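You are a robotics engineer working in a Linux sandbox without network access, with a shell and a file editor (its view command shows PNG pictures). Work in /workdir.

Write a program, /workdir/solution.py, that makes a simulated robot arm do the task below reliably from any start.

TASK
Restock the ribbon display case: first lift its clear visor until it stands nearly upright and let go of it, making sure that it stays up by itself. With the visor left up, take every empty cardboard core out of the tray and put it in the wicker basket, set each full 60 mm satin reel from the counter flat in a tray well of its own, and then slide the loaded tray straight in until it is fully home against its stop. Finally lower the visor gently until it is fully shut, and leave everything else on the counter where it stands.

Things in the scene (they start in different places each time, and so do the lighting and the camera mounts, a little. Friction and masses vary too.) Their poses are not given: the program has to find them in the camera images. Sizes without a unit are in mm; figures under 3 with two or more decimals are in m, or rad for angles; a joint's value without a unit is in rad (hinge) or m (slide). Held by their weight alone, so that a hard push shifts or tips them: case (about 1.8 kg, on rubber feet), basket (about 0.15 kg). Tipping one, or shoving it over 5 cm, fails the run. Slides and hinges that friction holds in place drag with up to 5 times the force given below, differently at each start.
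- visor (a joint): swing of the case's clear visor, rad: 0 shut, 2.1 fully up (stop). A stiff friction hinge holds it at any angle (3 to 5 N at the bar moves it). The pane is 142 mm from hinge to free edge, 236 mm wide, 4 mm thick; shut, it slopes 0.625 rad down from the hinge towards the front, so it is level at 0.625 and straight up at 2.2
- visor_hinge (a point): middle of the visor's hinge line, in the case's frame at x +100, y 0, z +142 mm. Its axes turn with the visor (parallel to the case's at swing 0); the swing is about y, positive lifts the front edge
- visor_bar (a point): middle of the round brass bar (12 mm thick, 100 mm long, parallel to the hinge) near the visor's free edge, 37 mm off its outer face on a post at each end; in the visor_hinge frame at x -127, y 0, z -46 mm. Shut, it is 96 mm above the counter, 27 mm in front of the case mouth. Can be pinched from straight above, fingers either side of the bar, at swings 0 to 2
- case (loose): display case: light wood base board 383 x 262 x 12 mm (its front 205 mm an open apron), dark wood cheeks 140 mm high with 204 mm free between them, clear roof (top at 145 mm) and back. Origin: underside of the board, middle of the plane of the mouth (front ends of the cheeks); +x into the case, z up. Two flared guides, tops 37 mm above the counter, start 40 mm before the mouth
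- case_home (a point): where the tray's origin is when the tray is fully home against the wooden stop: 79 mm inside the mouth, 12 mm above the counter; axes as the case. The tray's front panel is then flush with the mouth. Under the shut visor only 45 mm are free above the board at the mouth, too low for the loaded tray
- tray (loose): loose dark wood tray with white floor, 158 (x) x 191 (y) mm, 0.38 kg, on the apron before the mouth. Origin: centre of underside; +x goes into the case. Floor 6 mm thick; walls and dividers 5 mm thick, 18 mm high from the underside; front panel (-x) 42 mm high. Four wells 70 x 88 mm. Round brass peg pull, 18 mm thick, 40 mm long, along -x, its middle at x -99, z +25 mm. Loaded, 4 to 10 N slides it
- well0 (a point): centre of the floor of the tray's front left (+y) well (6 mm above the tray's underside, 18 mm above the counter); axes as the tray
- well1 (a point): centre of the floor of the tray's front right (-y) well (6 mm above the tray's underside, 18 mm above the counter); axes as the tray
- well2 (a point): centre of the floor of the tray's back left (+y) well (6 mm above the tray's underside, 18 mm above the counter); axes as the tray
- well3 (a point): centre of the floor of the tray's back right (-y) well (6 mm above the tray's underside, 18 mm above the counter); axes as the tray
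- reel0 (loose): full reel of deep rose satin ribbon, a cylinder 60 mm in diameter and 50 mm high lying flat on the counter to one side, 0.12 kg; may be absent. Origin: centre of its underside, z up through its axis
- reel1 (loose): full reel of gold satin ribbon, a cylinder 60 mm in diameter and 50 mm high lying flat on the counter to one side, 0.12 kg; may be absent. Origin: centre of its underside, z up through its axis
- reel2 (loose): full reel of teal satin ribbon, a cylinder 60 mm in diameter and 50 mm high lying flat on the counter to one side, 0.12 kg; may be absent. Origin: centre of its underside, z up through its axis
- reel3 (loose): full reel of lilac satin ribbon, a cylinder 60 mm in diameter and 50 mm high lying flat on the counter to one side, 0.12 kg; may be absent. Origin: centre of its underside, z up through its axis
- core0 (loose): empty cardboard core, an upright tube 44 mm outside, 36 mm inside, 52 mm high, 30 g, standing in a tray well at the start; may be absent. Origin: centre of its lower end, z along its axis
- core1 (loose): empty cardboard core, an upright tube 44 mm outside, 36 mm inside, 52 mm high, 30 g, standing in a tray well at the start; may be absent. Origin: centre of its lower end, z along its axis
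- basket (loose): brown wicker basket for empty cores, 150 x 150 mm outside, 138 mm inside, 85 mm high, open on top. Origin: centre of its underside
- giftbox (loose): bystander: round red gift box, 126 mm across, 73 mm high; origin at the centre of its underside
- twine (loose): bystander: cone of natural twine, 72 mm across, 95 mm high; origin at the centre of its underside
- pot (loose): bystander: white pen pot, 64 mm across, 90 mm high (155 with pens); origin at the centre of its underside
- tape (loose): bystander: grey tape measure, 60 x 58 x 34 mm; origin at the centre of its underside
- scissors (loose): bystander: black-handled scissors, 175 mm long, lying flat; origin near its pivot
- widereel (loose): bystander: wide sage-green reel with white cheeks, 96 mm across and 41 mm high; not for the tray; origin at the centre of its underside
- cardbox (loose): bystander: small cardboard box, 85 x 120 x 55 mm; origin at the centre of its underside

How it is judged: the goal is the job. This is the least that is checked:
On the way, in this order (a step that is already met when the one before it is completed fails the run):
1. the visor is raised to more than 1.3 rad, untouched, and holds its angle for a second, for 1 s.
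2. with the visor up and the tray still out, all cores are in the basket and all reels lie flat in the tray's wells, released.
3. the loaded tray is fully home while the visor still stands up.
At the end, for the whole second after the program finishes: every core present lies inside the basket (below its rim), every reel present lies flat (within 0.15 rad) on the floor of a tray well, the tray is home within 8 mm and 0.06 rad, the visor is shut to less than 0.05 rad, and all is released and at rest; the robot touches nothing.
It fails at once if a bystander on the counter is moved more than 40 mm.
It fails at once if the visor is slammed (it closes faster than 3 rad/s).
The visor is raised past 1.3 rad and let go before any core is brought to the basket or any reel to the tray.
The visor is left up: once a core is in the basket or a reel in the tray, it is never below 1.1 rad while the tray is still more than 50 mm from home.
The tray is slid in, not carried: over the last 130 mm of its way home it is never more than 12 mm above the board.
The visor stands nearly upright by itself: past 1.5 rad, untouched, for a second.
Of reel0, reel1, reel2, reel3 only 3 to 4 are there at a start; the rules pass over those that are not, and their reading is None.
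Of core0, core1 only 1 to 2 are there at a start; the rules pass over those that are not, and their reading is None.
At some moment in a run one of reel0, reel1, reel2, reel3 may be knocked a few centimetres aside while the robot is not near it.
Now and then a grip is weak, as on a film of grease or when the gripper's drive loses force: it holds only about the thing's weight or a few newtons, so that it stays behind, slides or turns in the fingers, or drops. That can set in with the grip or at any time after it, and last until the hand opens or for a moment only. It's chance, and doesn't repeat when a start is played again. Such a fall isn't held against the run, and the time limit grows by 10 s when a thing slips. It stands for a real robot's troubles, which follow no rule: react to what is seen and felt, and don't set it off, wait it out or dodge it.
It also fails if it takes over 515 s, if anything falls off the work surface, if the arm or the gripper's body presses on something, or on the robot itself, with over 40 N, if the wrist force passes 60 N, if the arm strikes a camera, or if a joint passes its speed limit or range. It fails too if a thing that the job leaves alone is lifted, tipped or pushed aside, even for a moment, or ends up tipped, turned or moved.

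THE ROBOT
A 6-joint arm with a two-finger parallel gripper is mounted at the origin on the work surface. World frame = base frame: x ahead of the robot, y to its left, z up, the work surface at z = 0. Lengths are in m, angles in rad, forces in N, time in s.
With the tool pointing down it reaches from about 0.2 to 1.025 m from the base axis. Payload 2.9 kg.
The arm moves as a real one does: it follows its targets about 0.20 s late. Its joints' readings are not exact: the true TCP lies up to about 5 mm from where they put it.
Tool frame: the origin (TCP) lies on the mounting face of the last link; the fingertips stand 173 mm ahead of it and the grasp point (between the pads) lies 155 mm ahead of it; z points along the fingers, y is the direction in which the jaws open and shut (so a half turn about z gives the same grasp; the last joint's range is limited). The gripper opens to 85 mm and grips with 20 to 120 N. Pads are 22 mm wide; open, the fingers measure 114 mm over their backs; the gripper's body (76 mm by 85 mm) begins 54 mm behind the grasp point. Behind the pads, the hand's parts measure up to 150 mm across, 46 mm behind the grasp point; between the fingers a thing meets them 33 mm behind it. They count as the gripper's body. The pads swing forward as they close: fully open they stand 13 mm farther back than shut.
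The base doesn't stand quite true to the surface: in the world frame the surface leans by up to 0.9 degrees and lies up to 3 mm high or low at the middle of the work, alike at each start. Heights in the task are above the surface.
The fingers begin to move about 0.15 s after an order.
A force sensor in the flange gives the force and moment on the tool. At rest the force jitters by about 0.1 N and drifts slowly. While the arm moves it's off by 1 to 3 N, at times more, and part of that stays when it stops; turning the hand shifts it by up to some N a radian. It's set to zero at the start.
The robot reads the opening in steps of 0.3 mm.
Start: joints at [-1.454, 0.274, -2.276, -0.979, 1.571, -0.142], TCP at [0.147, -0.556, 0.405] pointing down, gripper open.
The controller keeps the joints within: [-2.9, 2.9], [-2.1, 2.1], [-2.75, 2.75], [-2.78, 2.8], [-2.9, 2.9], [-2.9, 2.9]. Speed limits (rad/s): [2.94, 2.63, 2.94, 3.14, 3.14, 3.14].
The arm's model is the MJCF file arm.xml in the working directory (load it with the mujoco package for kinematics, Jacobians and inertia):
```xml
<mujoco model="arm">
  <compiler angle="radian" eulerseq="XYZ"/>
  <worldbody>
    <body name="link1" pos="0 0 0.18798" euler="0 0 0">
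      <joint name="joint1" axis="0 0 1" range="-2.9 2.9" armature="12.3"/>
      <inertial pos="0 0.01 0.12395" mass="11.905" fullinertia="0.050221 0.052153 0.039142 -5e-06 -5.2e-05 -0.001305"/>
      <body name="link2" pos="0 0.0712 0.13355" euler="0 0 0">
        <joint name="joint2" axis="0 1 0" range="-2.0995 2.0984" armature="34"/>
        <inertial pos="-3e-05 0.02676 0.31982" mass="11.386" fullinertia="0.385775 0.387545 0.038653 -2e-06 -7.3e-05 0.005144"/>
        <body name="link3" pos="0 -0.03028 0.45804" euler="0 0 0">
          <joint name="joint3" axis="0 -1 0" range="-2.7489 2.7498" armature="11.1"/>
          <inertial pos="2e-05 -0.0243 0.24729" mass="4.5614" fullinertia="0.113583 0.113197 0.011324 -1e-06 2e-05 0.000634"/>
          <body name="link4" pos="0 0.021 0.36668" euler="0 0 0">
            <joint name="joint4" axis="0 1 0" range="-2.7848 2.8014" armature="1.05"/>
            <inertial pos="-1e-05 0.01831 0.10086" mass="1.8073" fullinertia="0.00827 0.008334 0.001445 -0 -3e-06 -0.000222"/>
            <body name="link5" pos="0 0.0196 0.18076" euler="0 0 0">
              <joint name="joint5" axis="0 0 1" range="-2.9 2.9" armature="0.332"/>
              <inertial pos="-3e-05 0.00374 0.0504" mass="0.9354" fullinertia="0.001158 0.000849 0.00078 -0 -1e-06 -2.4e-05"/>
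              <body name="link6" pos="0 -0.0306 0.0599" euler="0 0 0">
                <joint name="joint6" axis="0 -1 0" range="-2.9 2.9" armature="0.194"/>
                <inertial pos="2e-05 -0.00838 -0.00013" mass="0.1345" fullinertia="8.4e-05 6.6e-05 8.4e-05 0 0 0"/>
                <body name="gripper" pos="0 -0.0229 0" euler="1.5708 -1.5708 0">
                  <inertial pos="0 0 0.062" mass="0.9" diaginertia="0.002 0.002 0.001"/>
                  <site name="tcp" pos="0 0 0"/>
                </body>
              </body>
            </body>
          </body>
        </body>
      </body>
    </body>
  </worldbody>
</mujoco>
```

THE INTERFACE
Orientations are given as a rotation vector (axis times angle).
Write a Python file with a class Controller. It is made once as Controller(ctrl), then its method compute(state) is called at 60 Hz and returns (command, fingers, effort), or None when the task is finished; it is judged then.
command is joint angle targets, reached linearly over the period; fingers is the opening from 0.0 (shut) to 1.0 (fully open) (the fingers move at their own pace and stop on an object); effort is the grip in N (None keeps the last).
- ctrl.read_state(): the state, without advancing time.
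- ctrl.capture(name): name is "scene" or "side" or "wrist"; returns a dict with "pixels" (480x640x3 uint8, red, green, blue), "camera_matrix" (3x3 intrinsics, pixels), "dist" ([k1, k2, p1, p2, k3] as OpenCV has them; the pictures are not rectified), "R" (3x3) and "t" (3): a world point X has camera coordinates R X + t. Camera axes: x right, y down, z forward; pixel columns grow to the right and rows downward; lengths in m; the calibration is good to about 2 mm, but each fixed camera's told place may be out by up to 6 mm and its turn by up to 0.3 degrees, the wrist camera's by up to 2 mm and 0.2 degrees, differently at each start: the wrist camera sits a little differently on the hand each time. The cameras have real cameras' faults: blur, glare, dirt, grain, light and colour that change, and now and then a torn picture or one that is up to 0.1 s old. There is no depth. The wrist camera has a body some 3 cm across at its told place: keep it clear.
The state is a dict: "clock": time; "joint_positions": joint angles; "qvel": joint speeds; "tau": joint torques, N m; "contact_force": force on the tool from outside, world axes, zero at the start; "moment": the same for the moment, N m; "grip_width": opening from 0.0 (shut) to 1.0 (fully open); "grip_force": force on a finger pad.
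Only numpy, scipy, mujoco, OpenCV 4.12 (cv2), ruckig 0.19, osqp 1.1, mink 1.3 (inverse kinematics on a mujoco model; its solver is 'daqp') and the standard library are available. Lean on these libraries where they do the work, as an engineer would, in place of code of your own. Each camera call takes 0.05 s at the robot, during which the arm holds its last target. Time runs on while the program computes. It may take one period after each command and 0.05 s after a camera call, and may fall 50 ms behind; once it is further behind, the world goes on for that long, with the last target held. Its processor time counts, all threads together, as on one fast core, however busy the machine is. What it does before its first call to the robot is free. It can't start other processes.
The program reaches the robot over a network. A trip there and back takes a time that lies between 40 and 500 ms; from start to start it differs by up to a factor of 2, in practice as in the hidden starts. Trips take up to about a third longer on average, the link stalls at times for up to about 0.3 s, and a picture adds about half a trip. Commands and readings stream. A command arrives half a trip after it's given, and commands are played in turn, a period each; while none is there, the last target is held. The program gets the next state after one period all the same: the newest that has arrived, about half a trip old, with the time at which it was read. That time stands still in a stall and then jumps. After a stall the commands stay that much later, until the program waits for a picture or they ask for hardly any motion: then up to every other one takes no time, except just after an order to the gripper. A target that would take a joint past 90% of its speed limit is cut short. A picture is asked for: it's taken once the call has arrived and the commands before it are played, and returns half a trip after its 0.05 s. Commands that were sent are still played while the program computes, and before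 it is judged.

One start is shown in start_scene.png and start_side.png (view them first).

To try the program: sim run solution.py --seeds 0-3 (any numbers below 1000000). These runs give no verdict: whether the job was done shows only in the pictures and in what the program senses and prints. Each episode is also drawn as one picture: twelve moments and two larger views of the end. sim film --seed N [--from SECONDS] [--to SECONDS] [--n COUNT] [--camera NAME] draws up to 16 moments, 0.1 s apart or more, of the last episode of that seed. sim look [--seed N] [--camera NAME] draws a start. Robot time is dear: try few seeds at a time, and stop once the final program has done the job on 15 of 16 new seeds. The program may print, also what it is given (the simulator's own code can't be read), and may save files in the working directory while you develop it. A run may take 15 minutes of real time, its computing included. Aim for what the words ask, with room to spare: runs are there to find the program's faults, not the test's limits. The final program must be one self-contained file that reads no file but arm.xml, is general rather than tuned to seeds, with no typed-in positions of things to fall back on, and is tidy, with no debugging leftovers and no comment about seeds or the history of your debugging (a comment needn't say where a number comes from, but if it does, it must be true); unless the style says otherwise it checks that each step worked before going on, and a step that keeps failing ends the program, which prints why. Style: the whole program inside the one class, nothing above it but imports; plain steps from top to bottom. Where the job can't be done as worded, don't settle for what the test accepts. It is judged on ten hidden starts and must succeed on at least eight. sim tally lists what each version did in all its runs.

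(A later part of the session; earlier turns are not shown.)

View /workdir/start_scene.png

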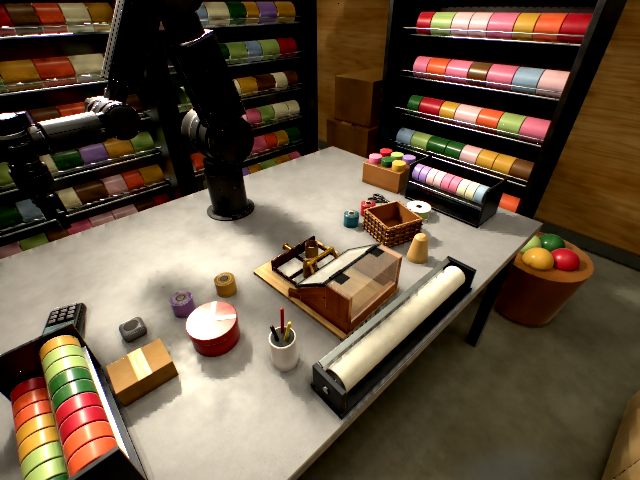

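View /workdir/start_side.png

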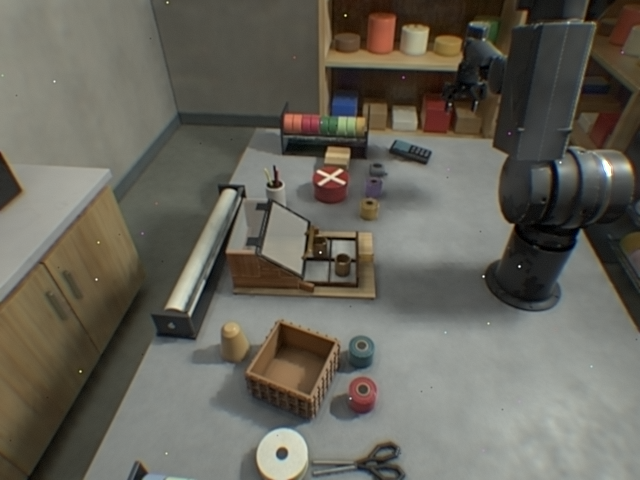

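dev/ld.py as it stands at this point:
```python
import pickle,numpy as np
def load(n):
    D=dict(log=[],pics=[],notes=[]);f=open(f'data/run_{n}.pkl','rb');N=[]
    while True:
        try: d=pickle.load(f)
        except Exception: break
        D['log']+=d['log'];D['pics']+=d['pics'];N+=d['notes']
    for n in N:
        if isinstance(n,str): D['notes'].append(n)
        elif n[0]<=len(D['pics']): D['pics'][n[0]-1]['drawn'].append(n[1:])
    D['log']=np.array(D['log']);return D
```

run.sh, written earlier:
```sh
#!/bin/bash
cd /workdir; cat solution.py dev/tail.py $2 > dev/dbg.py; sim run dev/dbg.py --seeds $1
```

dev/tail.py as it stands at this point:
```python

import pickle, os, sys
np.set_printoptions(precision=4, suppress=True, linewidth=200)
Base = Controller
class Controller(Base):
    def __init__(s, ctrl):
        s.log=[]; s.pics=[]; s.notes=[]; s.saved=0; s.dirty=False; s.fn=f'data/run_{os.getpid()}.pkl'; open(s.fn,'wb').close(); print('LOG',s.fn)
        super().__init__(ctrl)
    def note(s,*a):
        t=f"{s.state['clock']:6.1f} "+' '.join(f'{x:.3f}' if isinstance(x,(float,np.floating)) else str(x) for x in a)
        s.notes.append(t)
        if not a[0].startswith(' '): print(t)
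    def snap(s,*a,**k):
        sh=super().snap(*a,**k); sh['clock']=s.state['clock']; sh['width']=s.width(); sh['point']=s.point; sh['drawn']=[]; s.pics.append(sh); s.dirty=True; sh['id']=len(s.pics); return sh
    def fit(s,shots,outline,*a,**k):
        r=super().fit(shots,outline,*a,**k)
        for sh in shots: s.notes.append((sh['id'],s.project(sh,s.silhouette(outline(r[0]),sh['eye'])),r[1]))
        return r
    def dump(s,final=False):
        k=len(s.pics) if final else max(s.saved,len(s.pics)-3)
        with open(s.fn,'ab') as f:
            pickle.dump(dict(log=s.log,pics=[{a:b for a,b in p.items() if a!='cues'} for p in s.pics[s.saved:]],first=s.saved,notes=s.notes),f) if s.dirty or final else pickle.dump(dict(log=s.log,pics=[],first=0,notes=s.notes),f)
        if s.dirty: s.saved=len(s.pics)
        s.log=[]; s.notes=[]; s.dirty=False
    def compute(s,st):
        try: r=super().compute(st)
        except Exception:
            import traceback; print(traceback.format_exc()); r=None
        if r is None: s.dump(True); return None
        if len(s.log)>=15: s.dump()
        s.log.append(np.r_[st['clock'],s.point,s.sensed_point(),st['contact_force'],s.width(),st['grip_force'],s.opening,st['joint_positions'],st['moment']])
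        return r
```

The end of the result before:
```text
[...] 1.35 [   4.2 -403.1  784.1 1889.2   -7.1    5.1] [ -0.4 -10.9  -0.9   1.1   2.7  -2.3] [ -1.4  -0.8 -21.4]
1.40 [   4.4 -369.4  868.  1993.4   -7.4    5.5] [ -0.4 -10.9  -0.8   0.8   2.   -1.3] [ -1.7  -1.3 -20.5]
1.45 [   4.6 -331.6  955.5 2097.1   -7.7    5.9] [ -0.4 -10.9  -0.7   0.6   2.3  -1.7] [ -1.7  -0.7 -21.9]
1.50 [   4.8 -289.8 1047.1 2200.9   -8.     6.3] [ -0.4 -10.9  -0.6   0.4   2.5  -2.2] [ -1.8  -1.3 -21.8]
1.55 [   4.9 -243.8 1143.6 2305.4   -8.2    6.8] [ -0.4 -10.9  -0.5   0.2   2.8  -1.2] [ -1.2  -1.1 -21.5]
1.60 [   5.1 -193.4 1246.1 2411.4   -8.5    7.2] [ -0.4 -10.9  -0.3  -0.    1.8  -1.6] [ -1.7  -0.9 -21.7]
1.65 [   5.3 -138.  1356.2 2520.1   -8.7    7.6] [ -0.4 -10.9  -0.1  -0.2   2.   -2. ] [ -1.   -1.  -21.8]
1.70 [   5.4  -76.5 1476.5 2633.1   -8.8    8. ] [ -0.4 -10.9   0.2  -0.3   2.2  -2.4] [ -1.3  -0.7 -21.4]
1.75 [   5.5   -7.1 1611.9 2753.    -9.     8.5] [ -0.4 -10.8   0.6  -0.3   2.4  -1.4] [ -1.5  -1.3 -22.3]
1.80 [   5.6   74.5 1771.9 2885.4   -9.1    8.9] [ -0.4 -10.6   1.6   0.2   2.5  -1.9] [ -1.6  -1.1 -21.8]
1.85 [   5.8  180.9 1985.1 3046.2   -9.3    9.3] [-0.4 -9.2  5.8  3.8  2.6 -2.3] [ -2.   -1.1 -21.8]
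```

```bash
cd /workdir; cat > dev/x2.py <<'E'
    def job(s):
        s.arm.update(np.array(s.state["joint_positions"]))
        s.point, s.turn = s.hand_pose(s.arm)
        yield from s.move([.62,0,.35], s.facing(0.0)); yield from s.settle()
        q0=s.arm.q.copy(); R=[]
        def seq():
            for v,T in ((.05,2),(-.05,4),(0,2),(.05,3),(0,3),(.01,3),(-.01,4),(.2,.7),(-.2,.7),(0,2)):
                for i in range(int(T*60)): yield v/60
        d=0
        for v in seq():
            d+=v; s.arm.update(q0+d); R.append(np.r_[s.state['clock'],d,np.array(s.state['joint_positions'])-q0]); yield
        np.save('data/id.npy',R)
E
dev/run.sh 2 dev/x2.py; python - <<'E'
import numpy as np
np.set_printoptions(precision=1,suppress=True,linewidth=200)
R=np.load('/workdir/data/id.npy');n=46
for k in range(0,len(R)-n,15): print(f'{k/60:5.2f} {R[k,1]*1e3:6.1f}',(R[k+n,2:]-R[k,1])*1e3)
E
```

```text
seed 2: ran (29.91 s)
  peaks (forces smoothed over 0.04 s; joint_speed as a share of its limit): {'wrist_N': 1.61, 'joint_speed': 0.22}
  printed:
    LOG data/run_17363.pkl
seed 2 drawn, picture: /workdir/pics/film_15_2.png
1 run
 0.00    0.8 [ 4.5  4.2  4.5  4.9  1.9 -0.8]
 0.25   13.3 [4.3 4.5 4.3 4.1 3.3 1.5]
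 0.50   25.8 [4.1 4.1 4.1 4.1 3.8 3.2]
 0.75   38.3 [4.1 4.1 4.1 4.1 4.  3.7]
 1.00   50.8 [4.  4.1 4.1 4.  4.  4. ]
 1.25   63.3 [4.1 4.1 4.1 4.  4.  4. ]
 1.50   75.8 [4.1 4.1 4.1 4.  4.1 4.1]
 1.75   88.3 [4.1 4.1 4.1 4.1 4.  4. ]
 2.00   99.2 [-2.5 -2.  -2.2 -3.1 -3.1 -3.2]
 2.25   86.7 [-0.9  2.9 -0.1 -1.2 -1.2 -0.4]
 2.50   74.2 [-3.7 -3.6 -3.2 -3.1 -3.  -2.8]
 2.75   61.7 [-4.1 -3.8 -3.8 -3.7 -3.7 -3.6]
 3.00   49.2 [-4.1 -4.  -4.  -4.  -3.9 -3.9]
 3.25   36.7 [-4.1 -4.1 -4.  -4.  -4.  -4. ]
 3.50   24.2 [-4.1 -4.1 -4.1 -4.  -4.  -4. ]
 3.75   11.7 [-4.1 -4.1 -4.1 -4.  -4.  -4. ]
 4.00   -0.8 [-4.1 -4.1 -4.1 -4.1 -4.1 -4.1]
 4.25  -13.3 [-4.1 -4.1 -4.  -4.  -4.  -4. ]
 4.50  -25.8 [-4.1 -4.1 -4.  -4.  -4.1 -4.1]
 4.75  -38.3 [-4.  -4.1 -4.1 -4.1 -4.  -4.1]
 5.00  -50.8 [-4.1 -4.1 -4.1 -4.1 -4.  -4. ]
 5.25  -63.3 [-3.6 -3.6 -3.6 -3.6 -3.6 -3.7]
 5.50  -75.8 [-4.1 -4.1 -4.1 -4.1 -4.1 -4. ]
 5.75  -88.3 [-4.  -4.1 -4.1 -4.1 -4.  -4.1]
 6.00 -100.0 [0.5 0.2 0.5 0.8 0.8 0.8]
 6.25 -100.0 [0.2 0.1 0.2 0.1 0.1 0.1]
 6.50 -100.0 [0.1 0.1 0.  0.  0.  0. ]
 6.75 -100.0 [0.  0.1 0.  0.  0.  0. ]
 7.00 -100.0 [ 0.   0.1  0.   0.   0.  -0. ]
 7.25 -100.0 [-0.   0.1  0.   0.  -0.  -0. ]
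 7.50 -100.0 [-0.   0.1  0.   0.  -0.  -0. ]
 7.75 -100.0 [-0.   0.1 -0.   0.   0.  -0. ]
 8.00  -99.2 [-0.2 -0.7 -0.8 -0.8 -0.8 -0.8]
 8.25  -86.7 [ 1.8 -0.7  1.7  2.   1.9  1.5]
 8.50  -74.2 [3.9 3.8 3.2 3.4 3.3 3.2]
 8.75  -61.7 [4.1 3.8 3.9 3.8 3.8 3.7]
 9.00  -49.2 [4.1 4.  4.  4.  4.  3.9]
 9.25  -36.7 [4.1 4.1 4.  4.  4.  4. ]
 9.50  -24.2 [4.1 4.1 4.1 4.  4.  4. ]
 9.75  -11.7 [4.1 4.1 4.1 4.1 4.1 4.1]
10.00    0.8 [4.1 4.1 4.1 4.1 4.  4.1]
10.25   13.3 [4.1 4.1 4.1 4.  4.  4.1]
10.50   25.8 [4.  4.1 4.  4.1 4.  4.1]
10.75   38.3 [4.1 4.  4.1 4.1 4.1 4. ]
11.00   50.0 [-0.5 -0.2 -0.5 -0.8 -0.8 -0.8]
11.25   50.0 [-0.2 -0.1 -0.2 -0.1 -0.1 -0. ]
11.50   50.0 [-0.2 -0.1 -0.  -0.  -0.   0. ]
11.75   50.0 [-0.2 -0.2 -0.   0.   0.   0. ]
12.00   50.0 [-0.2 -0.1 -0.  -0.   0.   0. ]
12.25   50.0 [ 0.3 -0.2  0.   0.  -0.   0. ]
12.50   50.0 [ 0.7 -0.1 -0.  -0.   0.   0. ]
12.75   50.0 [ 0.7 -0.1  0.   0.  -0.  -0. ]
13.00   50.0 [ 0.7 -0.1  0.   0.   0.  -0. ]
13.25   50.0 [ 0.7 -0.1  0.  -0.   0.   0. ]
13.50   50.0 [ 0.7 -0.1  0.   0.   0.   0. ]
13.75   50.0 [ 0.7 -0.1  0.  -0.  -0.   0. ]
14.00   50.2 [1.1 0.  0.6 1.2 1.2 1. ]
14.25   52.7 [1.  1.1 0.9 0.8 0.8 0.8]
14.50   55.2 [0.9 0.8 0.8 0.8 0.8 0.8]
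14.75   57.7 [0.8 0.8 0.8 0.8 0.8 0.8]
15.00   60.2 [0.8 0.8 0.8 0.8 0.8 0.8]
15.25   62.7 [0.8 0.8 0.8 0.8 0.8 0.8]
15.50   65.2 [0.8 0.8 0.8 0.8 0.8 0.8]
15.75   67.7 [0.8 0.8 0.8 0.8 0.8 0.8]
16.00   70.2 [0.8 0.8 0.8 0.8 0.8 0.8]
16.25   72.7 [0.8 0.8 0.8 0.8 0.8 0.8]
16.50   75.2 [0.8 0.8 0.8 0.8 0.8 0.8]
16.75   77.7 [0.8 0.8 0.8 0.8 0.8 0.8]
17.00   79.8 [-0.5 -0.4 -0.4 -0.6 -0.6 -0.6]
17.25   77.3 [2.  2.1 2.1 1.9 1.9 1.9]
17.50   74.8 [2.1 4.6 4.  1.8 1.9 3.7]
17.75   72.3 [-0.4  1.2 -0.1  0.   0.1  0.5]
18.00   69.8 [-0.8 -0.6 -0.5 -0.5 -0.5 -0.4]
18.25   67.3 [-0.8 -0.7 -0.7 -0.7 -0.7 -0.7]
18.50   64.8 [-0.8 -0.8 -0.8 -0.8 -0.8 -0.8]
18.75   62.3 [-0.8 -0.8 -0.8 -0.8 -0.8 -0.8]
19.00   59.8 [-0.8 -0.8 -0.8 -0.8 -0.8 -0.8]
19.25   57.3 [-0.8 -0.8 -0.8 -0.8 -0.8 -0.8]
19.50   54.8 [-0.7 -0.7 -0.7 -0.7 -0.7 -0.7]
19.75   52.3 [-0.7 -0.7 -0.7 -0.7 -0.7 -0.7]
20.00   49.8 [-0.8 -0.8 -0.8 -0.8 -0.8 -0.8]
20.25   47.3 [-0.4 -0.5 -0.4 -0.4 -0.4 -0.5]
20.50   44.8 [-0.3 -0.3 -0.3 -0.3 -0.3 -0.3]
20.75   42.3 [-0.3 -0.3 -0.3 -0.3 -0.3 -0.3]
21.00   43.3 [4.7 0.6 1.7 5.1 4.7 3.9]
21.25   93.3 [4.9 4.1 6.  4.8 4.8 4.3]
21.50  143.3 [6.5 6.5 5.6 5.7 5.6 5.4]
21.75  166.7 [-5.2 -1.1 -3.  -5.7 -5.1 -4.4]
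22.00  116.7 [-5.3 -4.8 -6.1 -4.7 -4.7 -4.1]
22.25   66.7 [-6.4 -6.5 -5.5 -5.2 -5.2 -4.9]
22.50   40.0 [1.1 0.6 1.8 2.2 2.3 2.2]
22.75   40.0 [0.9 0.6 0.6 0.2 0.2 0.2]
23.00   40.0 [0.5 0.6 0.2 0.  0.1 0. ]
23.25   40.0 [-0.3  0.6  0.  -0.   0.   0. ]
23.50   40.0 [-0.3  0.6  0.   0.   0.   0. ]
```

```bash
cd /workdir; cat > dev/t4.py <<'E'
import sys; sys.path.insert(0,'.')
import numpy as np, solution
from scipy.spatial.transform import Rotation
np.set_printoptions(precision=3,suppress=True,linewidth=200)
s=solution.Controller(None); s.case=np.array([0.617,-0.0116,-0.004,-0.1389,0.0115,-0.0029])
for tilt in (0,.2,.35,.5):
    s.arm.update(np.array([0,.5,-2.3,-1.2,1.57,1.5]));Q=[]
    t=s.facing(s.case[3],tilt)*Rotation.from_euler('z',np.pi/2)
    for i in range(200): s.aim(s.bar_at(0),t)
    W=np.arange(0,1.95,.005)
    for sw in W: s.aim(s.bar_at(sw),t);Q.append(s.arm.q.copy())
    Q=np.array(Q);print(tilt,Q[0],[(j,W[1:-1][np.diff(np.sign(np.diff(Q[:,j])))!=0]) for j in (1,2,3)])
E
python dev/t4.py
cat > dev/x1.py <<'E'
    def job(s):
        s.arm.update(np.array(s.state["joint_positions"]))
        s.point, s.turn = s.hand_pose(s.arm)
        sh=yield from s.look_from([.52,0,.48], s.facing(0.0, 0.3))
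        yield from s.find_case([0,sh])
        turn=lambda sw: s.facing(s.case[3],np.interp(sw,[1.15,1.95],[.4,-.1]))*Rotation.from_euler('z',np.pi/2)
        def moved():
            s.opening=.085
            yield from s.move(s.point-s.turn.apply([0,0,.06]),s.turn,.1)
            yield from s.move(np.r_[s.point[:2],.4],s.turn)
            sh=yield from s.look_from(s.at(s.case, [-.12, 0, 0.30]), s.facing(s.case[3]))
            _,g=s.search(sh,s.board_edges,s.case[2],s.case,.04,s.case[3]+np.arange(-.1,.1,.01))[0]
            c=s.fit([sh],lambda p:s.placed(s.board_edges,p),np.r_[g,s.case[4:]],[.01,.01,0,.05,0,0])[0]; print('moved',c-s.case); s.case=c
            yield from s.measure_visor()
        def sweep(a0,a1,dep):
          for k,sw in enumerate(np.linspace(a0,a1,int(abs(a1-a0)/.2*60))):
            s.aim(s.bar_at(sw)+turn(sw).apply([0,0,dep(sw)]),turn(sw))
            if k%30==0:
                p=s.within(s.case,s.sensed_point())-s.HINGE; a=np.arctan2(p[2],-p[0]); f=(s.force(10)-rest)@s.rotation(s.case)
                print(f'sw {a+.347:.2f} r {np.hypot(p[0],p[2])*1e3:.1f} T {-(f[0]*np.sin(a)+f[2]*np.cos(a)):.1f} P {-(f[0]*np.cos(a)-f[2]*np.sin(a)):.1f} F {f[0]:.1f} {f[2]:.1f} w {s.width()*1e3:.1f}')
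            yield
          yield from s.settle(); print('end',s.force(10)-rest)
        for first,last in ((0,1.95),(None,0)):
            first=s.swing
            bar=s.bar_at(first); s.opening=.028
            yield from s.move(np.r_[bar[:2],.38] if last==0 else bar+.1*s.UP,turn(first))
            yield from s.move(bar-turn(first).apply([0,0,.05]),turn(first)); yield from s.settle()
            rest=s.force(20)
            yield from s.move(bar,turn(first),.04); yield from s.settle()
            if last:
                yield from s.grip(20)
                yield from sweep(0,1.15,lambda w:0)
                yield from s.release(.016); print('free',s.force(10)-rest)
                yield from sweep(1.15,1.95,lambda w:.008*(w-1.15))
            else:
                yield from s.release(.016)
                yield from sweep(first,1.15,lambda w:0)
                yield from s.grip(20)
                yield from sweep(1.15,0.0,lambda w:0)
            yield from s.release(.028); print('free',s.force(10)-rest)
            yield from s.move(s.point-s.turn.apply([0,0,.04]),s.turn,.1)
            yield from moved()
E
time dev/run.sh 1-4 dev/x1.py
```

```text
0 [-0.151  0.723 -2.304 -1.456  1.571  1.558] [(1, array([1.26])), (2, array([0.285])), (3, array([], dtype=float64))]
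0.2 [-0.152  0.882 -2.383 -1.894  1.573  1.558] [(1, array([1.41])), (2, array([0.4])), (3, array([], dtype=float64))]
0.35 [-0.153  1.031 -2.401 -2.21   1.576  1.557] [(1, array([1.53])), (2, array([0.505])), (3, array([], dtype=float64))]
0.5 [-0.154  1.183 -2.379 -2.491  1.578  1.558] [(1, array([1.645])), (2, array([0.62])), (3, array([], dtype=float64))]
seed 1: ran (79.19 s, 0.87 s of it while the program computed)
  peaks (forces smoothed over 0.04 s; joint_speed as a share of its limit): {'wrist_N': 37.83, 'joint_speed': 0.51}
  printed:
    LOG data/run_17959.pkl
       9.8 case [ 0.6258  0.0363 -0.0037  0.1713  0.0122  0.0021] 0.886
       9.8 tray [0.5466 0.021  0.0091 0.1565] 0.605
    sw 0.00 r 134.5 T -2.9 P 4.6 F -5.3 1.2 w 11.0
    sw 0.00 r 134.6 T -14.7 P -2.6 F -2.5 14.7 w 11.0
    sw 0.02 r 135.4 T 5.7 P -3.9 F 5.5 -4.1 w 11.0
    sw 0.12 r 135.6 T 10.3 P 3.9 F -1.4 -10.9 w 11.0
    sw 0.22 r 135.1 T 10.7 P 6.4 F -4.9 -11.5 w 11.0
    sw 0.32 r 134.3 T 10.6 P 6.1 F -5.8 -10.8 w 11.0
    sw 0.42 r 133.6 T 10.9 P 4.7 F -5.5 -10.5 w 11.0
    sw 0.52 r 133.1 T 10.8 P 3.3 F -5.1 -10.0 w 11.0
    sw 0.61 r 134.1 T 10.2 P -7.2 F 4.3 -11.7 w 11.0
    sw 0.73 r 134.9 T 10.2 P 3.0 F -6.7 -8.3 w 11.0
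    sw 0.83 r 134.4 T 10.4 P 2.9 F -7.4 -7.9 w 11.0
    sw 0.93 r 134.0 T 10.2 P 1.9 F -7.3 -7.5 w 11.0
    end [-9.2984 -1.7542 -4.4212]
    free [-2.9749 -1.0511 -8.2422]
    sw 1.15 r 134.6 T 7.9 P -3.8 F -3.0 -8.3 w 16.0
    sw 1.15 r 135.0 T 8.2 P -4.4 F -2.9 -8.9 w 16.0
    sw 1.20 r 134.7 T 9.3 P 3.7 F -9.5 -3.3 w 16.0
    sw 1.30 r 134.0 T 8.8 P 3.3 F -9.1 -2.3 w 16.0
    sw 1.41 r 134.3 T 12.7 P 23.6 F -22.6 14.4 w 16.0
    sw 1.51 r 133.9 T 11.9 P 22.4 F -19.8 15.9 w 16.0
    sw 1.61 r 133.3 T 10.7 P 19.0 F -16.0 14.9 w 16.0
    sw 1.71 r 135.0 T 7.8 P 2.7 F -8.1 1.1 w 16.0
    end [ 2.4682  0.2181 -0.5534]
    free [ 2.3277  0.1848 -0.1724]
    moved [ 0.0133  0.002   0.     -0.0025  0.      0.    ]
      43.0 visor 1.828 0.604
    sw 1.82 r 134.7 T 0.2 P 0.1 F -0.2 0.0 w 16.0
    sw 1.82 r 134.8 T 0.0 P 0.2 F -0.0 0.2 w 16.0
    sw 1.76 r 128.2 T -7.7 P 6.0 F 6.6 7.1 w 16.0
    sw 1.65 r 128.5 T -7.0 P 2.9 F 6.0 4.6 w 16.0
    sw 1.54 r 129.2 T -6.3 P -4.0 F 7.3 -1.4 w 16.0
    sw 1.46 r 135.5 T -4.2 P -7.4 F 7.0 -4.8 w 16.0
    sw 1.37 r 136.4 T -6.2 P 5.1 F 2.7 7.6 w 16.0
    end [-0.2462  1.4231  1.9388]
    sw 1.15 r 135.2 T -0.5 P -4.1 F 3.2 -2.6 w 11.0
    sw 1.15 r 135.2 T -0.5 P -4.1 F 3.2 -2.6 w 11.0
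    sw 1.10 r 135.5 T -6.6 P 8.0 F -1.3 10.3 w 11.0
    sw 1.00 r 135.7 T -8.6 P 24.2 F -13.9 21.6 w 11.0
    sw 0.90 r 135.8 T -9.1 P 34.5 F -24.5 25.9 w 11.0
    sw 0.80 r 135.6 T -8.8 P 29.3 F -22.6 20.7 w 11.0
    sw 0.69 r 135.5 T -8.6 P 24.8 F -20.4 16.5 w 11.0
    sw 0.59 r 135.5 T -9.1 P 22.1 F -19.3 14.1 w 11.0
    sw 0.49 r 135.7 T -8.9 P 19.5 F -18.0 11.6 w 11.0
    sw 0.38 r 137.5 T -7.7 P -5.8 F 6.1 7.5 w 11.0
    sw 0.28 r 138.5 T -9.0 P 2.1 F -2.7 8.8 w 11.0
    sw 0.18 r 139.2 T -9.3 P 8.3 F -9.8 7.7 w 11.0
    end [-13.8193   6.4949   5.5592]
    free [-2.2844 -0.514   0.2343]
    moved [-0.0072 -0.0026  0.      0.0012  0.      0.    ]
      76.8 visor 0.079 0.785
seed 2: ran (78.48 s, 0.6 s of it while the program computed)
  peaks (forces smoothed over 0.04 s; joint_speed as a share of its limit): {'wrist_N': 30.18, 'joint_speed': 0.48}
  printed:
    LOG data/run_17961.pkl
       9.4 case [ 0.617  -0.0116 -0.0039 -0.1391  0.0114 -0.0029] 0.942
       9.4 tray [ 0.5398  0.0051  0.0086 -0.2205] 0.530
    sw 0.01 r 134.3 T -5.8 P 5.4 F -7.0 3.7 w 11.0
    sw 0.01 r 134.3 T -5.9 P 5.4 F -7.0 3.7 w 11.0
    sw 0.04 r 135.1 T 8.9 P -3.1 F 5.7 -7.5 w 11.0
    sw 0.16 r 135.3 T 10.1 P 4.5 F -2.5 -10.8 w 11.0
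    sw 0.26 r 135.1 T 10.5 P 5.3 F -4.4 -10.9 w 11.0
    sw 0.36 r 135.1 T 10.5 P 4.5 F -4.7 -10.4 w 11.0
    sw 0.47 r 135.1 T 10.5 P 3.8 F -5.0 -10.0 w 11.0
    sw 0.57 r 135.2 T 10.7 P 2.7 F -5.0 -9.8 w 11.0
    sw 0.65 r 136.6 T 10.2 P -7.6 F 4.1 -12.0 w 11.0
    sw 0.76 r 135.8 T 10.6 P 1.6 F -5.7 -9.1 w 11.0
    sw 0.86 r 135.7 T 10.3 P 0.6 F -5.6 -8.7 w 11.0
    sw 0.96 r 135.6 T 10.1 P -0.2 F -5.7 -8.4 w 11.0
    end [-7.1842  2.0245 -5.8222]
    free [-0.1391  0.0759 -0.1386]
    sw 1.15 r 135.4 T 0.2 P 0.0 F -0.1 -0.1 w 16.0
    sw 1.15 r 135.5 T 0.2 P -0.1 F -0.1 -0.2 w 16.0
    sw 1.20 r 133.7 T 8.9 P -3.6 F -4.3 -8.5 w 16.0
    sw 1.30 r 133.0 T 8.9 P -0.7 F -6.9 -5.7 w 16.0
    sw 1.40 r 132.2 T 8.7 P -0.6 F -7.2 -4.8 w 16.0
    sw 1.50 r 131.3 T 8.4 P -0.9 F -7.3 -4.3 w 16.0
    sw 1.60 r 130.4 T 8.4 P -0.8 F -7.7 -3.4 w 16.0
    sw 1.71 r 132.2 T 10.1 P 6.1 F -11.2 3.9 w 16.0
    end [ 0.8844  0.0213 -0.5822]
    free [ 0.6563  0.3911 -0.7588]
    moved [ 0.0235 -0.0033  0.     -0.0015  0.      0.    ]
      42.4 visor 1.745 0.544
    sw 1.75 r 135.3 T 0.2 P -0.0 F -0.2 -0.0 w 16.0
    sw 1.74 r 134.8 T 0.2 P 0.1 F -0.2 0.0 w 16.0
    sw 1.68 r 131.4 T -7.4 P 5.0 F 6.0 6.6 w 16.0
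    sw 1.57 r 130.4 T -6.7 P 0.2 F 6.2 2.5 w 16.0
    sw 1.48 r 135.3 T -5.4 P -5.4 F 7.2 -2.6 w 16.0
    sw 1.39 r 135.9 T -7.4 P 3.8 F 4.4 7.1 w 16.0
    end [ 6.117  -0.1782 -1.7808]
    sw 1.15 r 135.2 T 0.3 P 2.9 F -2.2 1.9 w 11.0
    sw 1.15 r 135.2 T 1.6 P 4.6 F -4.4 2.2 w 11.0
    sw 1.10 r 135.5 T -7.5 P 6.4 F 0.4 9.8 w 11.0
    sw 1.00 r 135.7 T -9.0 P 19.5 F -10.0 19.0 w 11.3
    sw 0.90 r 135.7 T -9.0 P 26.9 F -18.1 21.8 w 11.3
    sw 0.79 r 135.5 T -9.2 P 23.5 F -17.3 18.4 w 11.3
    sw 0.69 r 135.4 T -9.0 P 20.1 F -15.8 15.2 w 11.3
    sw 0.59 r 135.3 T -9.1 P 17.6 F -14.9 13.1 w 11.3
    sw 0.49 r 135.5 T -9.0 P 15.3 F -13.9 11.1 w 11.3
    sw 0.38 r 137.6 T -7.4 P -11.1 F 11.3 7.1 w 11.0
    sw 0.28 r 138.4 T -8.8 P -0.2 F -0.4 8.8 w 11.3
    sw 0.18 r 139.0 T -8.9 P 5.9 F -7.3 7.8 w 11.3
    end [-12.5447  -1.9272   5.2114]
    free [-1.3159  0.02    0.2205]
    moved [-0.0078  0.0019  0.     -0.0016  0.      0.    ]
      76.2 visor 0.070 0.943
seed 3: ran (77.48 s, 0.69 s of it while the program computed)
  peaks (forces smoothed over 0.04 s; joint_speed as a share of its limit): {'wrist_N': 23.68, 'joint_speed': 0.5}
  printed:
    LOG data/run_17962.pkl
       9.4 case [ 0.6117 -0.0147 -0.0034  0.0391  0.0164  0.    ] 0.964
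       9.4 tray [ 0.5292 -0.0191  0.0116 -0.0226] 0.713
    sw 0.00 r 134.8 T -0.6 P 0.4 F -0.6 0.4 w 11.0
    sw 0.00 r 134.9 T -7.7 P -4.3 F 1.5 8.7 w 11.0
    sw 0.03 r 135.3 T 7.1 P -2.0 F 4.2 -6.2 w 11.0
    sw 0.14 r 135.3 T 9.5 P 4.2 F -2.1 -10.2 w 11.0
    sw 0.24 r 135.1 T 9.4 P 6.1 F -5.0 -10.0 w 11.0
    sw 0.34 r 134.7 T 9.6 P 5.7 F -5.6 -9.7 w 11.0
    sw 0.44 r 134.3 T 9.3 P 4.9 F -5.7 -8.8 w 11.0
    sw 0.54 r 134.0 T 9.8 P 3.0 F -4.8 -9.0 w 11.0
    sw 0.63 r 135.2 T 9.2 P -7.7 F 4.8 -10.9 w 11.0
    sw 0.75 r 135.6 T 9.5 P 3.0 F -6.4 -7.6 w 11.0
    sw 0.84 r 135.3 T 9.7 P 2.9 F -7.2 -7.2 w 11.0
    sw 0.95 r 135.0 T 9.6 P 2.8 F -7.7 -6.3 w 11.0
    end [-9.5683 -0.134  -2.8118]
    free [-0.7711  0.1915 -2.0921]
    sw 1.15 r 135.1 T 2.0 P -1.0 F -0.7 -2.1 w 16.0
    sw 1.15 r 135.2 T 3.1 P -1.5 F -1.2 -3.2 w 16.0
    sw 1.20 r 134.4 T 8.9 P 3.1 F -8.7 -3.5 w 16.0
    sw 1.30 r 133.9 T 8.8 P 5.6 F -10.4 -0.5 w 16.0
    sw 1.40 r 133.3 T 9.2 P 6.6 F -11.2 1.2 w 16.0
    sw 1.50 r 132.8 T 9.9 P 10.0 F -13.1 5.2 w 16.0
    sw 1.61 r 132.9 T 12.4 P 18.6 F -17.4 14.0 w 16.0
    sw 1.71 r 134.5 T 10.3 P 11.1 F -12.3 8.8 w 16.0
    end [ 0.2823  0.1418 -0.6046]
    free [ 0.2498 -0.1453 -0.4391]
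    moved [ 0.0213  0.0006  0.     -0.0037  0.      0.    ]
      42.6 visor 1.776 0.550
    sw 1.77 r 134.8 T 0.2 P -0.1 F -0.2 -0.2 w 16.0
    sw 1.77 r 134.8 T 0.0 P -0.2 F 0.0 -0.2 w 16.0
    sw 1.71 r 129.8 T -6.3 P 5.1 F 5.0 6.3 w 16.0
    sw 1.59 r 128.6 T -5.8 P 0.6 F 5.3 2.4 w 16.0
    sw 1.50 r 133.0 T -5.2 P -8.2 F 8.1 -5.4 w 16.0
    sw 1.41 r 135.8 T -5.3 P -4.0 F 6.6 -0.9 w 16.0
    sw 1.31 r 136.1 T -5.5 P -1.4 F 5.4 2.0 w 16.0
    end [ 0.5934 -0.715   1.1457]
    sw 1.15 r 135.2 T 0.3 P -1.6 F 0.9 -1.3 w 11.0
    sw 1.15 r 135.1 T 0.3 P -1.6 F 0.9 -1.4 w 11.0
    sw 1.11 r 135.1 T -5.7 P 4.0 F 1.0 6.9 w 11.0
    sw 1.01 r 134.9 T -7.8 P 5.6 F 0.4 9.6 w 11.0
    sw 0.91 r 134.5 T -7.8 P 4.3 F 0.5 8.9 w 11.0
    sw 0.81 r 134.2 T -7.7 P 2.4 F 1.3 8.0 w 11.0
    sw 0.70 r 134.0 T -7.9 P 2.0 F 0.9 8.1 w 11.0
    sw 0.60 r 133.8 T -7.5 P 1.7 F 0.2 7.7 w 11.0
    sw 0.50 r 133.8 T -7.7 P 0.2 F 0.9 7.7 w 11.0
    sw 0.39 r 135.6 T -7.0 P -12.0 F 12.3 6.5 w 11.0
    sw 0.29 r 136.8 T -7.2 P -6.7 F 6.2 7.6 w 11.0
    sw 0.18 r 137.0 T -8.1 P -4.0 F 2.6 8.6 w 11.0
    end [ 1.7144 11.6144  9.0125]
    free [-0.45    0.0553  0.416 ]
    moved [-0.0024  0.0002  0.      0.0016  0.      0.    ]
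      75.1 visor 0.020 0.968
seed 4: ran (73.65 s, 0.84 s of it while the program computed)
  peaks (forces smoothed over 0.04 s; joint_speed as a share of its limit): {'wrist_N': 59.55, 'joint_speed': 0.48}
  printed:
    LOG data/run_17963.pkl
       8.6 case [ 0.6316 -0.0149 -0.0051 -0.1437  0.0117 -0.0032] 0.870
       8.6 tray [ 0.5552 -0.0021  0.0089 -0.2188] 0.690
    sw 0.00 r 134.5 T -1.1 P 3.3 F -3.5 -0.1 w 11.0
    sw 0.00 r 134.5 T -1.0 P 3.3 F -3.4 -0.1 w 11.0
    sw 0.06 r 135.5 T 5.5 P -6.1 F 7.4 -3.5 w 11.0
    sw 0.18 r 135.6 T 6.1 P 1.1 F -0.0 -6.2 w 11.0
    sw 0.29 r 135.5 T 6.6 P 7.2 F -6.8 -7.0 w 11.0
    sw 0.39 r 135.4 T 6.5 P 7.2 F -7.5 -6.2 w 11.0
    sw 0.49 r 135.3 T 6.7 P 7.1 F -8.0 -5.6 w 11.0
    sw 0.59 r 135.6 T 6.5 P 5.9 F -7.3 -4.9 w 11.0
    sw 0.67 r 137.4 T 6.1 P -8.3 F 5.9 -8.4 w 11.0
    sw 0.78 r 136.8 T 6.7 P 6.9 F -9.1 -3.3 w 11.0
    sw 0.87 r 136.4 T 6.6 P 7.4 F -9.7 -2.0 w 11.0
    sw 0.97 r 136.1 T 7.2 P 8.2 F -10.9 -1.1 w 11.0
    end [-13.0396   2.8589   4.6231]
    free [-7.789   0.9183  1.1953]
    sw 1.15 r 135.4 T 4.9 P 6.3 F -7.9 1.1 w 16.0
    sw 1.14 r 134.7 T 3.2 P 4.1 F -5.1 0.7 w 16.0
    sw 1.24 r 134.5 T 6.3 P 14.1 F -13.8 7.0 w 16.0
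    sw 1.34 r 133.8 T 5.9 P 12.5 F -11.8 7.2 w 16.0
    sw 1.44 r 133.1 T 5.3 P 11.0 F -9.7 7.3 w 16.0
    sw 1.54 r 132.3 T 4.8 P 9.9 F -8.1 7.4 w 16.0
    sw 1.64 r 131.8 T 4.6 P 9.2 F -7.0 7.6 w 16.0
    sw 1.75 r 135.4 T 3.2 P -1.1 F -2.9 -1.6 w 16.0
    end [ 0.1683 -0.4183  2.0334]
    free [ 0.4793 -0.1873  1.9052]
    moved [ 0.0065 -0.0015  0.      0.0009  0.      0.    ]
      40.2 visor 1.890 0.545
    sw 1.89 r 134.7 T 0.4 P 0.0 F -0.4 0.0 w 16.0
    sw 1.89 r 134.9 T 0.4 P -0.1 F -0.4 -0.2 w 16.0
    sw 1.79 r 133.4 T -2.4 P -3.3 F 2.8 -3.0 w 16.0
    sw 1.70 r 134.9 T -2.6 P -3.9 F 3.4 -3.2 w 16.0
    sw 1.60 r 135.3 T -1.9 P -3.7 F 3.0 -2.9 w 16.0
    sw 1.52 r 141.7 T -1.6 P -4.6 F 3.2 -3.6 w 16.0
    sw 1.43 r 142.1 T -1.0 P 0.5 F 0.6 0.9 w 16.0
    sw 1.33 r 141.5 T -0.6 P -0.3 F 0.7 0.1 w 16.0
    end [ 0.0504 -0.3179 -0.2776]
    sw 1.15 r 135.1 T 0.3 P -1.2 F 0.7 -1.1 w 11.0
    sw 1.15 r 135.2 T 0.8 P -2.6 F 1.2 -2.4 w 11.0
    sw 1.06 r 135.1 T -1.2 P -2.8 F 2.8 -0.9 w 11.0
    sw 0.96 r 135.1 T -1.7 P 1.7 F -0.4 2.4 w 11.0
    sw 0.85 r 135.0 T -1.7 P 1.3 F -0.4 2.1 w 11.0
    sw 0.75 r 135.0 T -1.5 P 0.4 F 0.3 1.5 w 11.0
    sw 0.65 r 135.1 T -1.6 P 1.5 F -1.0 2.0 w 11.0
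    sw 0.55 r 135.0 T -1.3 P 0.4 F -0.2 1.3 w 11.0
    sw 0.45 r 135.7 T -0.9 P -9.3 F 9.4 -0.1 w 11.0
    sw 0.34 r 138.4 T -1.2 P -10.7 F 10.7 1.3 w 11.0
    sw 0.24 r 138.3 T -1.4 P -9.7 F 9.5 2.4 w 11.0
    sw 0.15 r 138.1 T -1.6 P -11.4 F 10.9 3.8 w 11.0
    end [-26.1089   3.3269  48.665 ]
    free [-1.1493  0.2069 -2.4336]
    moved [-0.003   0.0004  0.     -0.0009  0.      0.    ]
      71.6 visor 0.000 0.746
seed 1 drawn, picture: /workdir/pics/film_19_1.png
seed 2 drawn, picture: /workdir/pics/film_19_2.png
seed 3 drawn, picture: /workdir/pics/film_19_3.png
seed 4 drawn, picture: /workdir/pics/film_19_4.png
4 run

real	1m39.400s
user	0m0.020s
sys	0m0.018s
```

```bash
cd /workdir; sed -i "s/st\['moment'\]\])/st['moment'],s.arm.q,st['tau']])/" dev/tail.py
cat > dev/x2.py <<'E'
    def job(s):
        s.arm.update(np.array(s.state["joint_positions"]))
        s.point, s.turn = s.hand_pose(s.arm)
        sh=yield from s.look_from([.52,0,.48], s.facing(0.0, 0.3))
        yield from s.find_case([0,sh])
        t=s.facing(s.case[3],.0)*Rotation.from_euler('z',np.pi/2)
        for off in (np.array([-.12,0,0.02]),np.zeros(3)):
            bar=s.bar_at(0)+off; s.opening=.028
            yield from s.move(bar+.06*s.UP,t); yield from s.settle()
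            yield from s.move(bar,t,.04); yield from s.settle()
            yield from s.grip(20); s.note('start')
            for sw in np.r_[np.arange(0,1.7,.15/60),np.arange(1.7,.3,-.15/60)]:
                s.aim(s.bar_at(sw)+off,t); yield
            yield from s.settle(); yield from s.release(.028)
            yield from s.move(s.point+.06*s.UP,t)
E
dev/run.sh 4 dev/x2.py | tee /tmp/o; cat > dev/t5.py <<'E'
import sys,numpy as np
from ld import load
np.set_printoptions(precision=1,suppress=True,linewidth=200,floatmode='fixed')
D=load(sys.argv[1]);L=D['log']
for n in D['notes']:
  if 'start' in n:
    i=np.searchsorted(L[:,0],float(n.split()[0])); N=1300
    seg=slice(i,i+N)
    d=min(range(15,70),key=lambda d:np.median(abs(L[i+d:i+N+d,16]-L[seg,25]))); print('delay',d)
    for k in range(i,i+N,30): print(f'{(k-i)/60:5.1f} v',(L[k+1,23:26]-L[k,23:26])*6e4,'e',(L[k+d,14:17]-L[k,23:26])*1e3,'F',L[k+d,7:10],'tau',L[k+d,29:32])
E
python dev/t5.py $(grep -o 'run_[0-9]*' /tmp/o | cut -c5-)
```

```text
seed 4: ran (71.04 s, 0.47 s of it while the program computed)
  peaks (forces smoothed over 0.04 s; joint_speed as a share of its limit): {'wrist_N': 57.41, 'joint_speed': 0.46}
  printed:
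    LOG data/run_21861.pkl
       8.6 case [ 0.6316 -0.0149 -0.0052 -0.1436  0.0116 -0.003 ] 0.871
       8.6 tray [ 0.5552 -0.0021  0.009  -0.2181] 0.682
      15.1 start
      44.5 start
seed 4 drawn, picture: /workdir/pics/film_20_4.png
1 run
delay 32
  0.0 v [ 0.0 -0.0 -0.0] e [ 1.0  0.0 -0.0] F [-0.2  2.0  0.2] tau [-51.8 -16.8  -7.6]
  0.5 v [-81.4 -12.7  68.7] e [ 0.5  0.1 -1.1] F [-0.6  1.8 -0.5] tau [-95.0 -12.3   0.3]
  1.0 v [-84.9  -6.3  78.6] e [ 0.2  0.1 -0.2] F [ 0.1  1.9 -0.4] tau [-98.2 -11.2   0.3]
  1.5 v [-86.8   0.3  87.2] e [ 0.2  0.1 -0.1] F [-0.8  1.7 -0.2] tau [-96.5 -10.1   0.3]
  2.0 v [-87.2   6.9  94.1] e [ 0.2 -1.7 -0.1] F [-0.3  1.7 -0.4] tau [-94.6   4.0   0.3]
  2.5 v [-85.7  13.3  99.1] e [ 0.2 -1.6 -0.2] F [-0.2  1.9 -0.1] tau [-92.7  24.7   0.3]
  3.0 v [-82.5  19.5 102.0] e [ 0.2 -0.1 -0.2] F [-0.7  2.0 -0.2] tau [-90.8  27.4   0.3]
  3.5 v [-77.7  25.3 103.0] e [ 0.2 -0.0 -0.2] F [-0.7  2.1 -1.1] tau [-88.9  28.9   0.3]
  4.0 v [-71.6  30.5 102.1] e [ 0.2 -0.0 -0.2] F [-0.5  1.9 -0.1] tau [-87.1  30.2   0.3]
  4.5 v [-64.4  35.3  99.7] e [ 0.2 -0.1 -0.3] F [-0.5  2.2 -0.5] tau [-85.5  31.6   0.3]
  5.0 v [-56.5  39.5  96.0] e [ 0.2 -0.1 -0.3] F [-1.0  1.9 -0.2] tau [-84.0  32.8   0.3]
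  5.5 v [-48.1  43.2  91.4] e [ 0.2 -0.1 -0.3] F [-1.4  2.3  0.1] tau [-82.8  34.0   0.3]
  6.0 v [-39.6  46.4  86.0] e [ 0.2 -0.1 -0.3] F [-0.8  2.1 -0.2] tau [-81.8  35.1   0.3]
  6.5 v [-31.2  49.0  80.3] e [ 0.2 -0.1 -0.2] F [-0.9  2.1 -0.3] tau [-81.1  36.1   0.3]
  7.0 v [-23.1  51.2  74.3] e [ 0.2 -0.1 -0.2] F [-0.8  1.8 -0.2] tau [-80.6  37.0   0.2]
  7.5 v [-15.3  53.0  68.3] e [ 0.1 -0.1 -0.2] F [-1.0  2.1 -0.1] tau [-80.4  37.8   0.2]
  8.0 v [-8.0 54.3 62.3] e [ 0.1 -0.1 -0.2] F [-0.7  1.9 -0.8] tau [-80.3  38.5   0.2]
  8.5 v [-1.2 55.3 56.5] e [ 0.1 -0.1 -0.2] F [-0.7  1.8 -0.3] tau [-80.5  39.2   0.2]
  9.0 v [ 5.1 56.0 50.9] e [-1.0 -0.1 -0.2] F [-1.0  2.1 -0.6] tau [-64.7  39.8   0.2]
  9.5 v [10.9 56.3 45.5] e [-4.9 -0.1 -0.2] F [-0.3  2.3 -0.3] tau [19.0 40.4  0.1]
 10.0 v [16.1 56.4 40.3] e [-0.2 -0.1 -0.2] F [-0.8  2.1 -0.4] tau [14.9 40.7  0.1]
 10.5 v [20.8 56.2 35.4] e [-0.0 -0.1 -0.1] F [-0.9  2.4 -0.1] tau [14.6 41.0  0.1]
 11.0 v [25.0 55.7 30.7] e [-0.0 -0.1 -0.1] F [-1.0  2.1 -0.1] tau [13.7 41.3  0.1]
 11.5 v [-26.4 -55.5 -29.1] e [2.5 5.0 2.0] F [-1.0  2.4 -0.1] tau [-35.7   0.3  -6.4]
 12.0 v [-22.4 -56.0 -33.7] e [1.2 0.9 0.9] F [-0.6  1.7  0.1] tau [-80.7   3.4 -12.8]
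 12.5 v [-17.8 -56.3 -38.5] e [0.2 0.2 0.1] F [-0.4  2.0 -0.1] tau [-84.1   3.8 -12.9]
 13.0 v [-12.8 -56.4 -43.5] e [0.1 0.1 0.1] F [-0.4  2.0  0.2] tau [-82.9   3.4 -12.9]
 13.5 v [ -7.3 -56.1 -48.9] e [0.1 0.1 0.0] F [-0.3  2.5 -0.0] tau [-81.8   3.0 -12.9]
 14.0 v [ -1.2 -55.6 -54.4] e [0.1 0.1 0.1] F [-0.4  2.2 -0.2] tau [-80.8   2.6 -12.9]
 14.5 v [  5.4 -54.7 -60.2] e [-1.0  0.1  0.1] F [-0.9  2.1  0.2] tau [-63.1   2.1 -12.9]
 15.0 v [ 12.5 -53.5 -66.1] e [-5.4  0.1  0.1] F [-0.4  2.4  0.1] tau [ 29.6   1.6 -13.0]
 15.5 v [ 20.2 -51.9 -72.1] e [-0.2  0.1  0.1] F [0.1 2.0 0.0] tau [ 18.4   0.8 -13.0]
 16.0 v [ 28.2 -49.9 -78.1] e [0.0 0.1 0.1] F [-0.6  1.7  0.4] tau [ 18.9   0.1 -13.0]
 16.5 v [ 36.5 -47.4 -83.9] e [-0.0  0.1  0.1] F [-1.0  1.8 -0.5] tau [ 19.0  -0.7 -13.0]
 17.0 v [ 45.0 -44.4 -89.5] e [-0.0  0.1  0.1] F [-0.6  2.2  0.2] tau [ 18.9  -1.5 -13.0]
 17.5 v [ 53.4 -41.0 -94.4] e [-0.0  0.1  0.2] F [-0.1  2.0 -0.1] tau [ 18.6  -2.5 -13.0]
 18.0 v [ 61.6 -36.9 -98.5] e [-0.1  0.1  0.2] F [-0.7  1.7  0.3] tau [ 18.1  -3.5 -13.0]
 18.5 v [  69.0  -32.4 -101.4] e [-0.1  0.1  0.2] F [-0.6  2.1 -0.0] tau [ 16.1  -4.3 -12.9]
 19.0 v [  75.6  -27.3 -102.9] e [-1.9  0.8  2.8] F [-0.3  1.7  0.7] tau [ 16.1  -5.4 -13.1]
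 19.5 v [  80.9  -21.7 -102.6] e [-2.1  0.7  2.8] F [-0.8  2.2  0.2] tau [ 15.2  -6.6 -13.0]
 20.0 v [  84.7  -15.6 -100.4] e [-2.3  0.5  2.8] F [-0.6  2.1  0.5] tau [ 13.8  -7.7 -13.0]
 20.5 v [ 86.8  -9.3 -96.1] e [-2.3  0.3  2.7] F [-0.6  2.3  0.3] tau [ 12.2  -8.7 -13.0]
 21.0 v [0.0 0.0 0.0] e [-0.2  0.1  0.2] F [-0.4  1.8  0.1] tau [  3.5  -9.3 -12.7]
 21.5 v [0.0 0.0 0.0] e [-0.2  0.1 -0.0] F [-0.3  1.9 -0.0] tau [  7.3  -9.9 -12.7]
delay 33
  0.0 v [0.0 0.0 0.0] e [ 1.2  0.5 -0.5] F [-0.2  1.8 -1.6] tau [-48.5  19.8  -8.6]
  0.5 v [-57.6 -16.7  40.9] e [ 3.5  2.8 -0.5] F [-6.3  3.6 -7.9] tau [-114.6   -0.2   -3.1]
  1.0 v [-58.2 -11.1  47.2] e [ 3.8  3.1 -0.6] F [-6.6  5.4 -7.2] tau [-115.7   -0.3   -2.8]
  1.5 v [-58.1  -5.3  52.8] e [ 3.8  3.2 -0.6] F [-6.8  6.4 -7.2] tau [-114.1    0.4   -2.9]
  2.0 v [-57.3   0.5  57.8] e [ 3.7  3.3 -0.6] F [-6.2  5.8 -7.0] tau [-112.5    1.2   -2.6]
  2.5 v [-55.7   6.4  62.0] e [ 3.5  1.7 -2.1] F [ 5.6  4.3 -7.1] tau [-108.9    9.9   -0.3]
  3.0 v [-53.3  12.1  65.4] e [ 3.5 -2.9 -2.1] F [ 6.4  1.3 -6.9] tau [-108.0   29.9   -0.3]
  3.5 v [-50.1  17.7  67.8] e [ 1.0 -2.9  0.6] F [-7.9  4.0 -5.2] tau [-105.2   38.6   -2.5]
  4.0 v [-46.3  23.1  69.3] e [ 1.0 -3.0  0.6] F [-8.3  5.1 -4.6] tau [-106.5   39.8   -2.5]
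  4.5 v [-41.9  28.2  70.0] e [ 1.0 -3.0  0.6] F [-8.9  5.2 -3.7] tau [-105.2   40.7   -2.5]
  5.0 v [-37.0  32.9  69.9] e [ 1.0 -3.0  0.5] F [-9.2  4.5 -3.3] tau [-104.0   41.4   -2.3]
  5.5 v [-31.7  37.4  69.0] e [ 1.0 -2.9  0.5] F [-10.6   4.8  -2.3] tau [-102.8   42.3   -2.3]
  6.0 v [-26.2  41.4  67.6] e [ 0.9 -2.9  0.4] F [-9.4  4.4 -1.8] tau [-101.7   43.0   -2.2]
  6.5 v [-20.5  45.1  65.6] e [ 0.9 -2.8  0.2] F [-10.2   1.2  -0.9] tau [-100.8   43.4   -2.0]
  7.0 v [-14.9  48.3  63.2] e [ 0.8 -2.7  0.1] F [-9.9  2.5 -0.0] tau [-99.8  43.9  -1.9]
  7.5 v [-9.3 51.2 60.5] e [ 0.7 -2.6 -0.0] F [-12.1   2.7   1.7] tau [-98.9  44.2  -1.7]
  8.0 v [-3.8 53.7 57.6] e [ 0.7 -2.5 -0.2] F [-12.9   3.1   3.6] tau [-98.0  44.4  -1.6]
  8.5 v [ 1.4 55.8 54.4] e [ 0.5 -2.3 -0.4] F [-13.5   3.4   6.5] tau [-95.6  44.2  -1.2]
  9.0 v [ 6.4 57.6 51.2] e [-1.4 -2.0 -0.7] F [-12.8   3.0   6.3] tau [-76.1  43.9  -0.9]
  9.5 v [11.1 59.0 47.9] e [-5.6 -0.4  0.7] F [  1.5   1.5 -13.5] tau [ 1.4 47.3 -2.8]
 10.0 v [15.5 60.1 44.6] e [-4.4  2.3 -1.7] F [-16.0   5.0  16.7] tau [ 9.0 40.7  0.9]
 10.5 v [19.6 60.9 41.3] e [-4.4  2.6 -1.8] F [-12.7   0.4  13.4] tau [ 6.7 40.7  0.6]
 11.0 v [23.4 61.3 38.0] e [-4.2  2.6 -1.9] F [-11.6   0.9  14.2] tau [ 5.4 40.6  1.2]
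 11.5 v [-24.9 -61.5 -36.6] e [-2.4  6.2 -0.1] F [-8.6  0.1  9.9] tau [-32.4   5.8  -6.0]
 12.0 v [-21.3 -61.1 -39.9] e [ 3.7 15.1 -0.7] F [-13.4   0.8  49.3] tau [-68.8 -12.1  -3.5]
 12.5 v [-17.3 -60.5 -43.2] e [ 3.8 14.5 -0.2] F [-18.7   2.2  50.7] tau [-68.3 -10.7  -4.1]
 13.0 v [-13.1 -59.5 -46.5] e [ 3.9 13.8  0.4] F [-22.8   2.5  50.5] tau [-68.1  -8.3  -5.3]
 13.5 v [ -8.5 -58.3 -49.8] e [ 4.1 12.9  1.1] F [-28.4   2.3  50.4] tau [-68.4  -5.7  -6.4]
 14.0 v [ -3.6 -56.7 -53.0] e [ 4.4 12.0  2.1] F [-32.5   1.8  47.4] tau [-70.0  -2.7  -8.0]
 14.5 v [  1.5 -54.7 -56.2] e [ 4.7 11.0  3.3] F [-29.4   0.5  36.7] tau [-69.3   0.5  -9.9]
 15.0 v [  6.9 -52.3 -59.3] e [ 2.8 10.9  4.4] F [ 4.0 -4.6 -0.1] tau [-47.2   0.0 -11.6]
 15.5 v [ 12.5 -49.6 -62.1] e [-2.0 11.0  4.5] F [ 7.8  0.5 -2.8] tau [ -1.6  -0.5 -11.7]
 16.0 v [ 18.1 -46.5 -64.6] e [-0.9  2.6  0.8] F [ 2.9 -0.0  2.0] tau [  2.7   1.5 -11.5]
 16.5 v [ 23.8 -43.0 -66.8] e [ 0.4 -0.2 -0.8] F [ 2.7 -3.4  1.7] tau [  3.5  -2.0 -11.3]
 17.0 v [ 29.3 -39.2 -68.5] e [ 0.5  0.1 -0.9] F [ 5.0 -4.0 -0.1] tau [  3.5  -3.5 -11.1]
 17.5 v [ 34.7 -34.9 -69.6] e [ 0.5  0.4 -1.1] F [ 7.0 -5.4  0.7] tau [  3.5  -4.8 -10.9]
 18.0 v [ 39.8 -30.3 -70.1] e [ 0.5  0.6 -1.3] F [ 6.6 -5.3  0.7] tau [  3.6  -6.0 -10.6]
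 18.5 v [ 44.4 -25.3 -69.7] e [ 0.5  0.8 -1.4] F [ 8.2 -4.6  2.1] tau [  3.7  -7.2 -10.4]
 19.0 v [ 48.5 -20.1 -68.6] e [ 0.5  1.0 -1.6] F [ 9.0 -5.0  1.5] tau [  3.7  -8.5 -10.0]
 19.5 v [ 52.0 -14.6 -66.5] e [ 0.4  1.2 -1.8] F [10.5 -4.6  2.8] tau [ 3.5 -9.7 -9.7]
 20.0 v [ 54.7  -8.9 -63.6] e [ 0.4  1.4 -1.9] F [10.3 -4.2  3.0] tau [  3.5 -10.8  -9.4]
 20.5 v [ 56.7  -3.1 -59.8] e [ 0.3  1.6 -2.1] F [10.5 -3.4  3.7] tau [  3.3 -12.0  -9.0]
 21.0 v [0.0 0.0 0.0] e [-0.2  1.5 -1.3] F [10.4 -2.1  3.8] tau [  0.3 -12.0  -9.0]
 21.5 v [0.0 0.0 0.0] e [-0.1  1.5 -1.4] F [10.1 -2.2  4.1] tau [  0.3 -12.0  -9.0]
```

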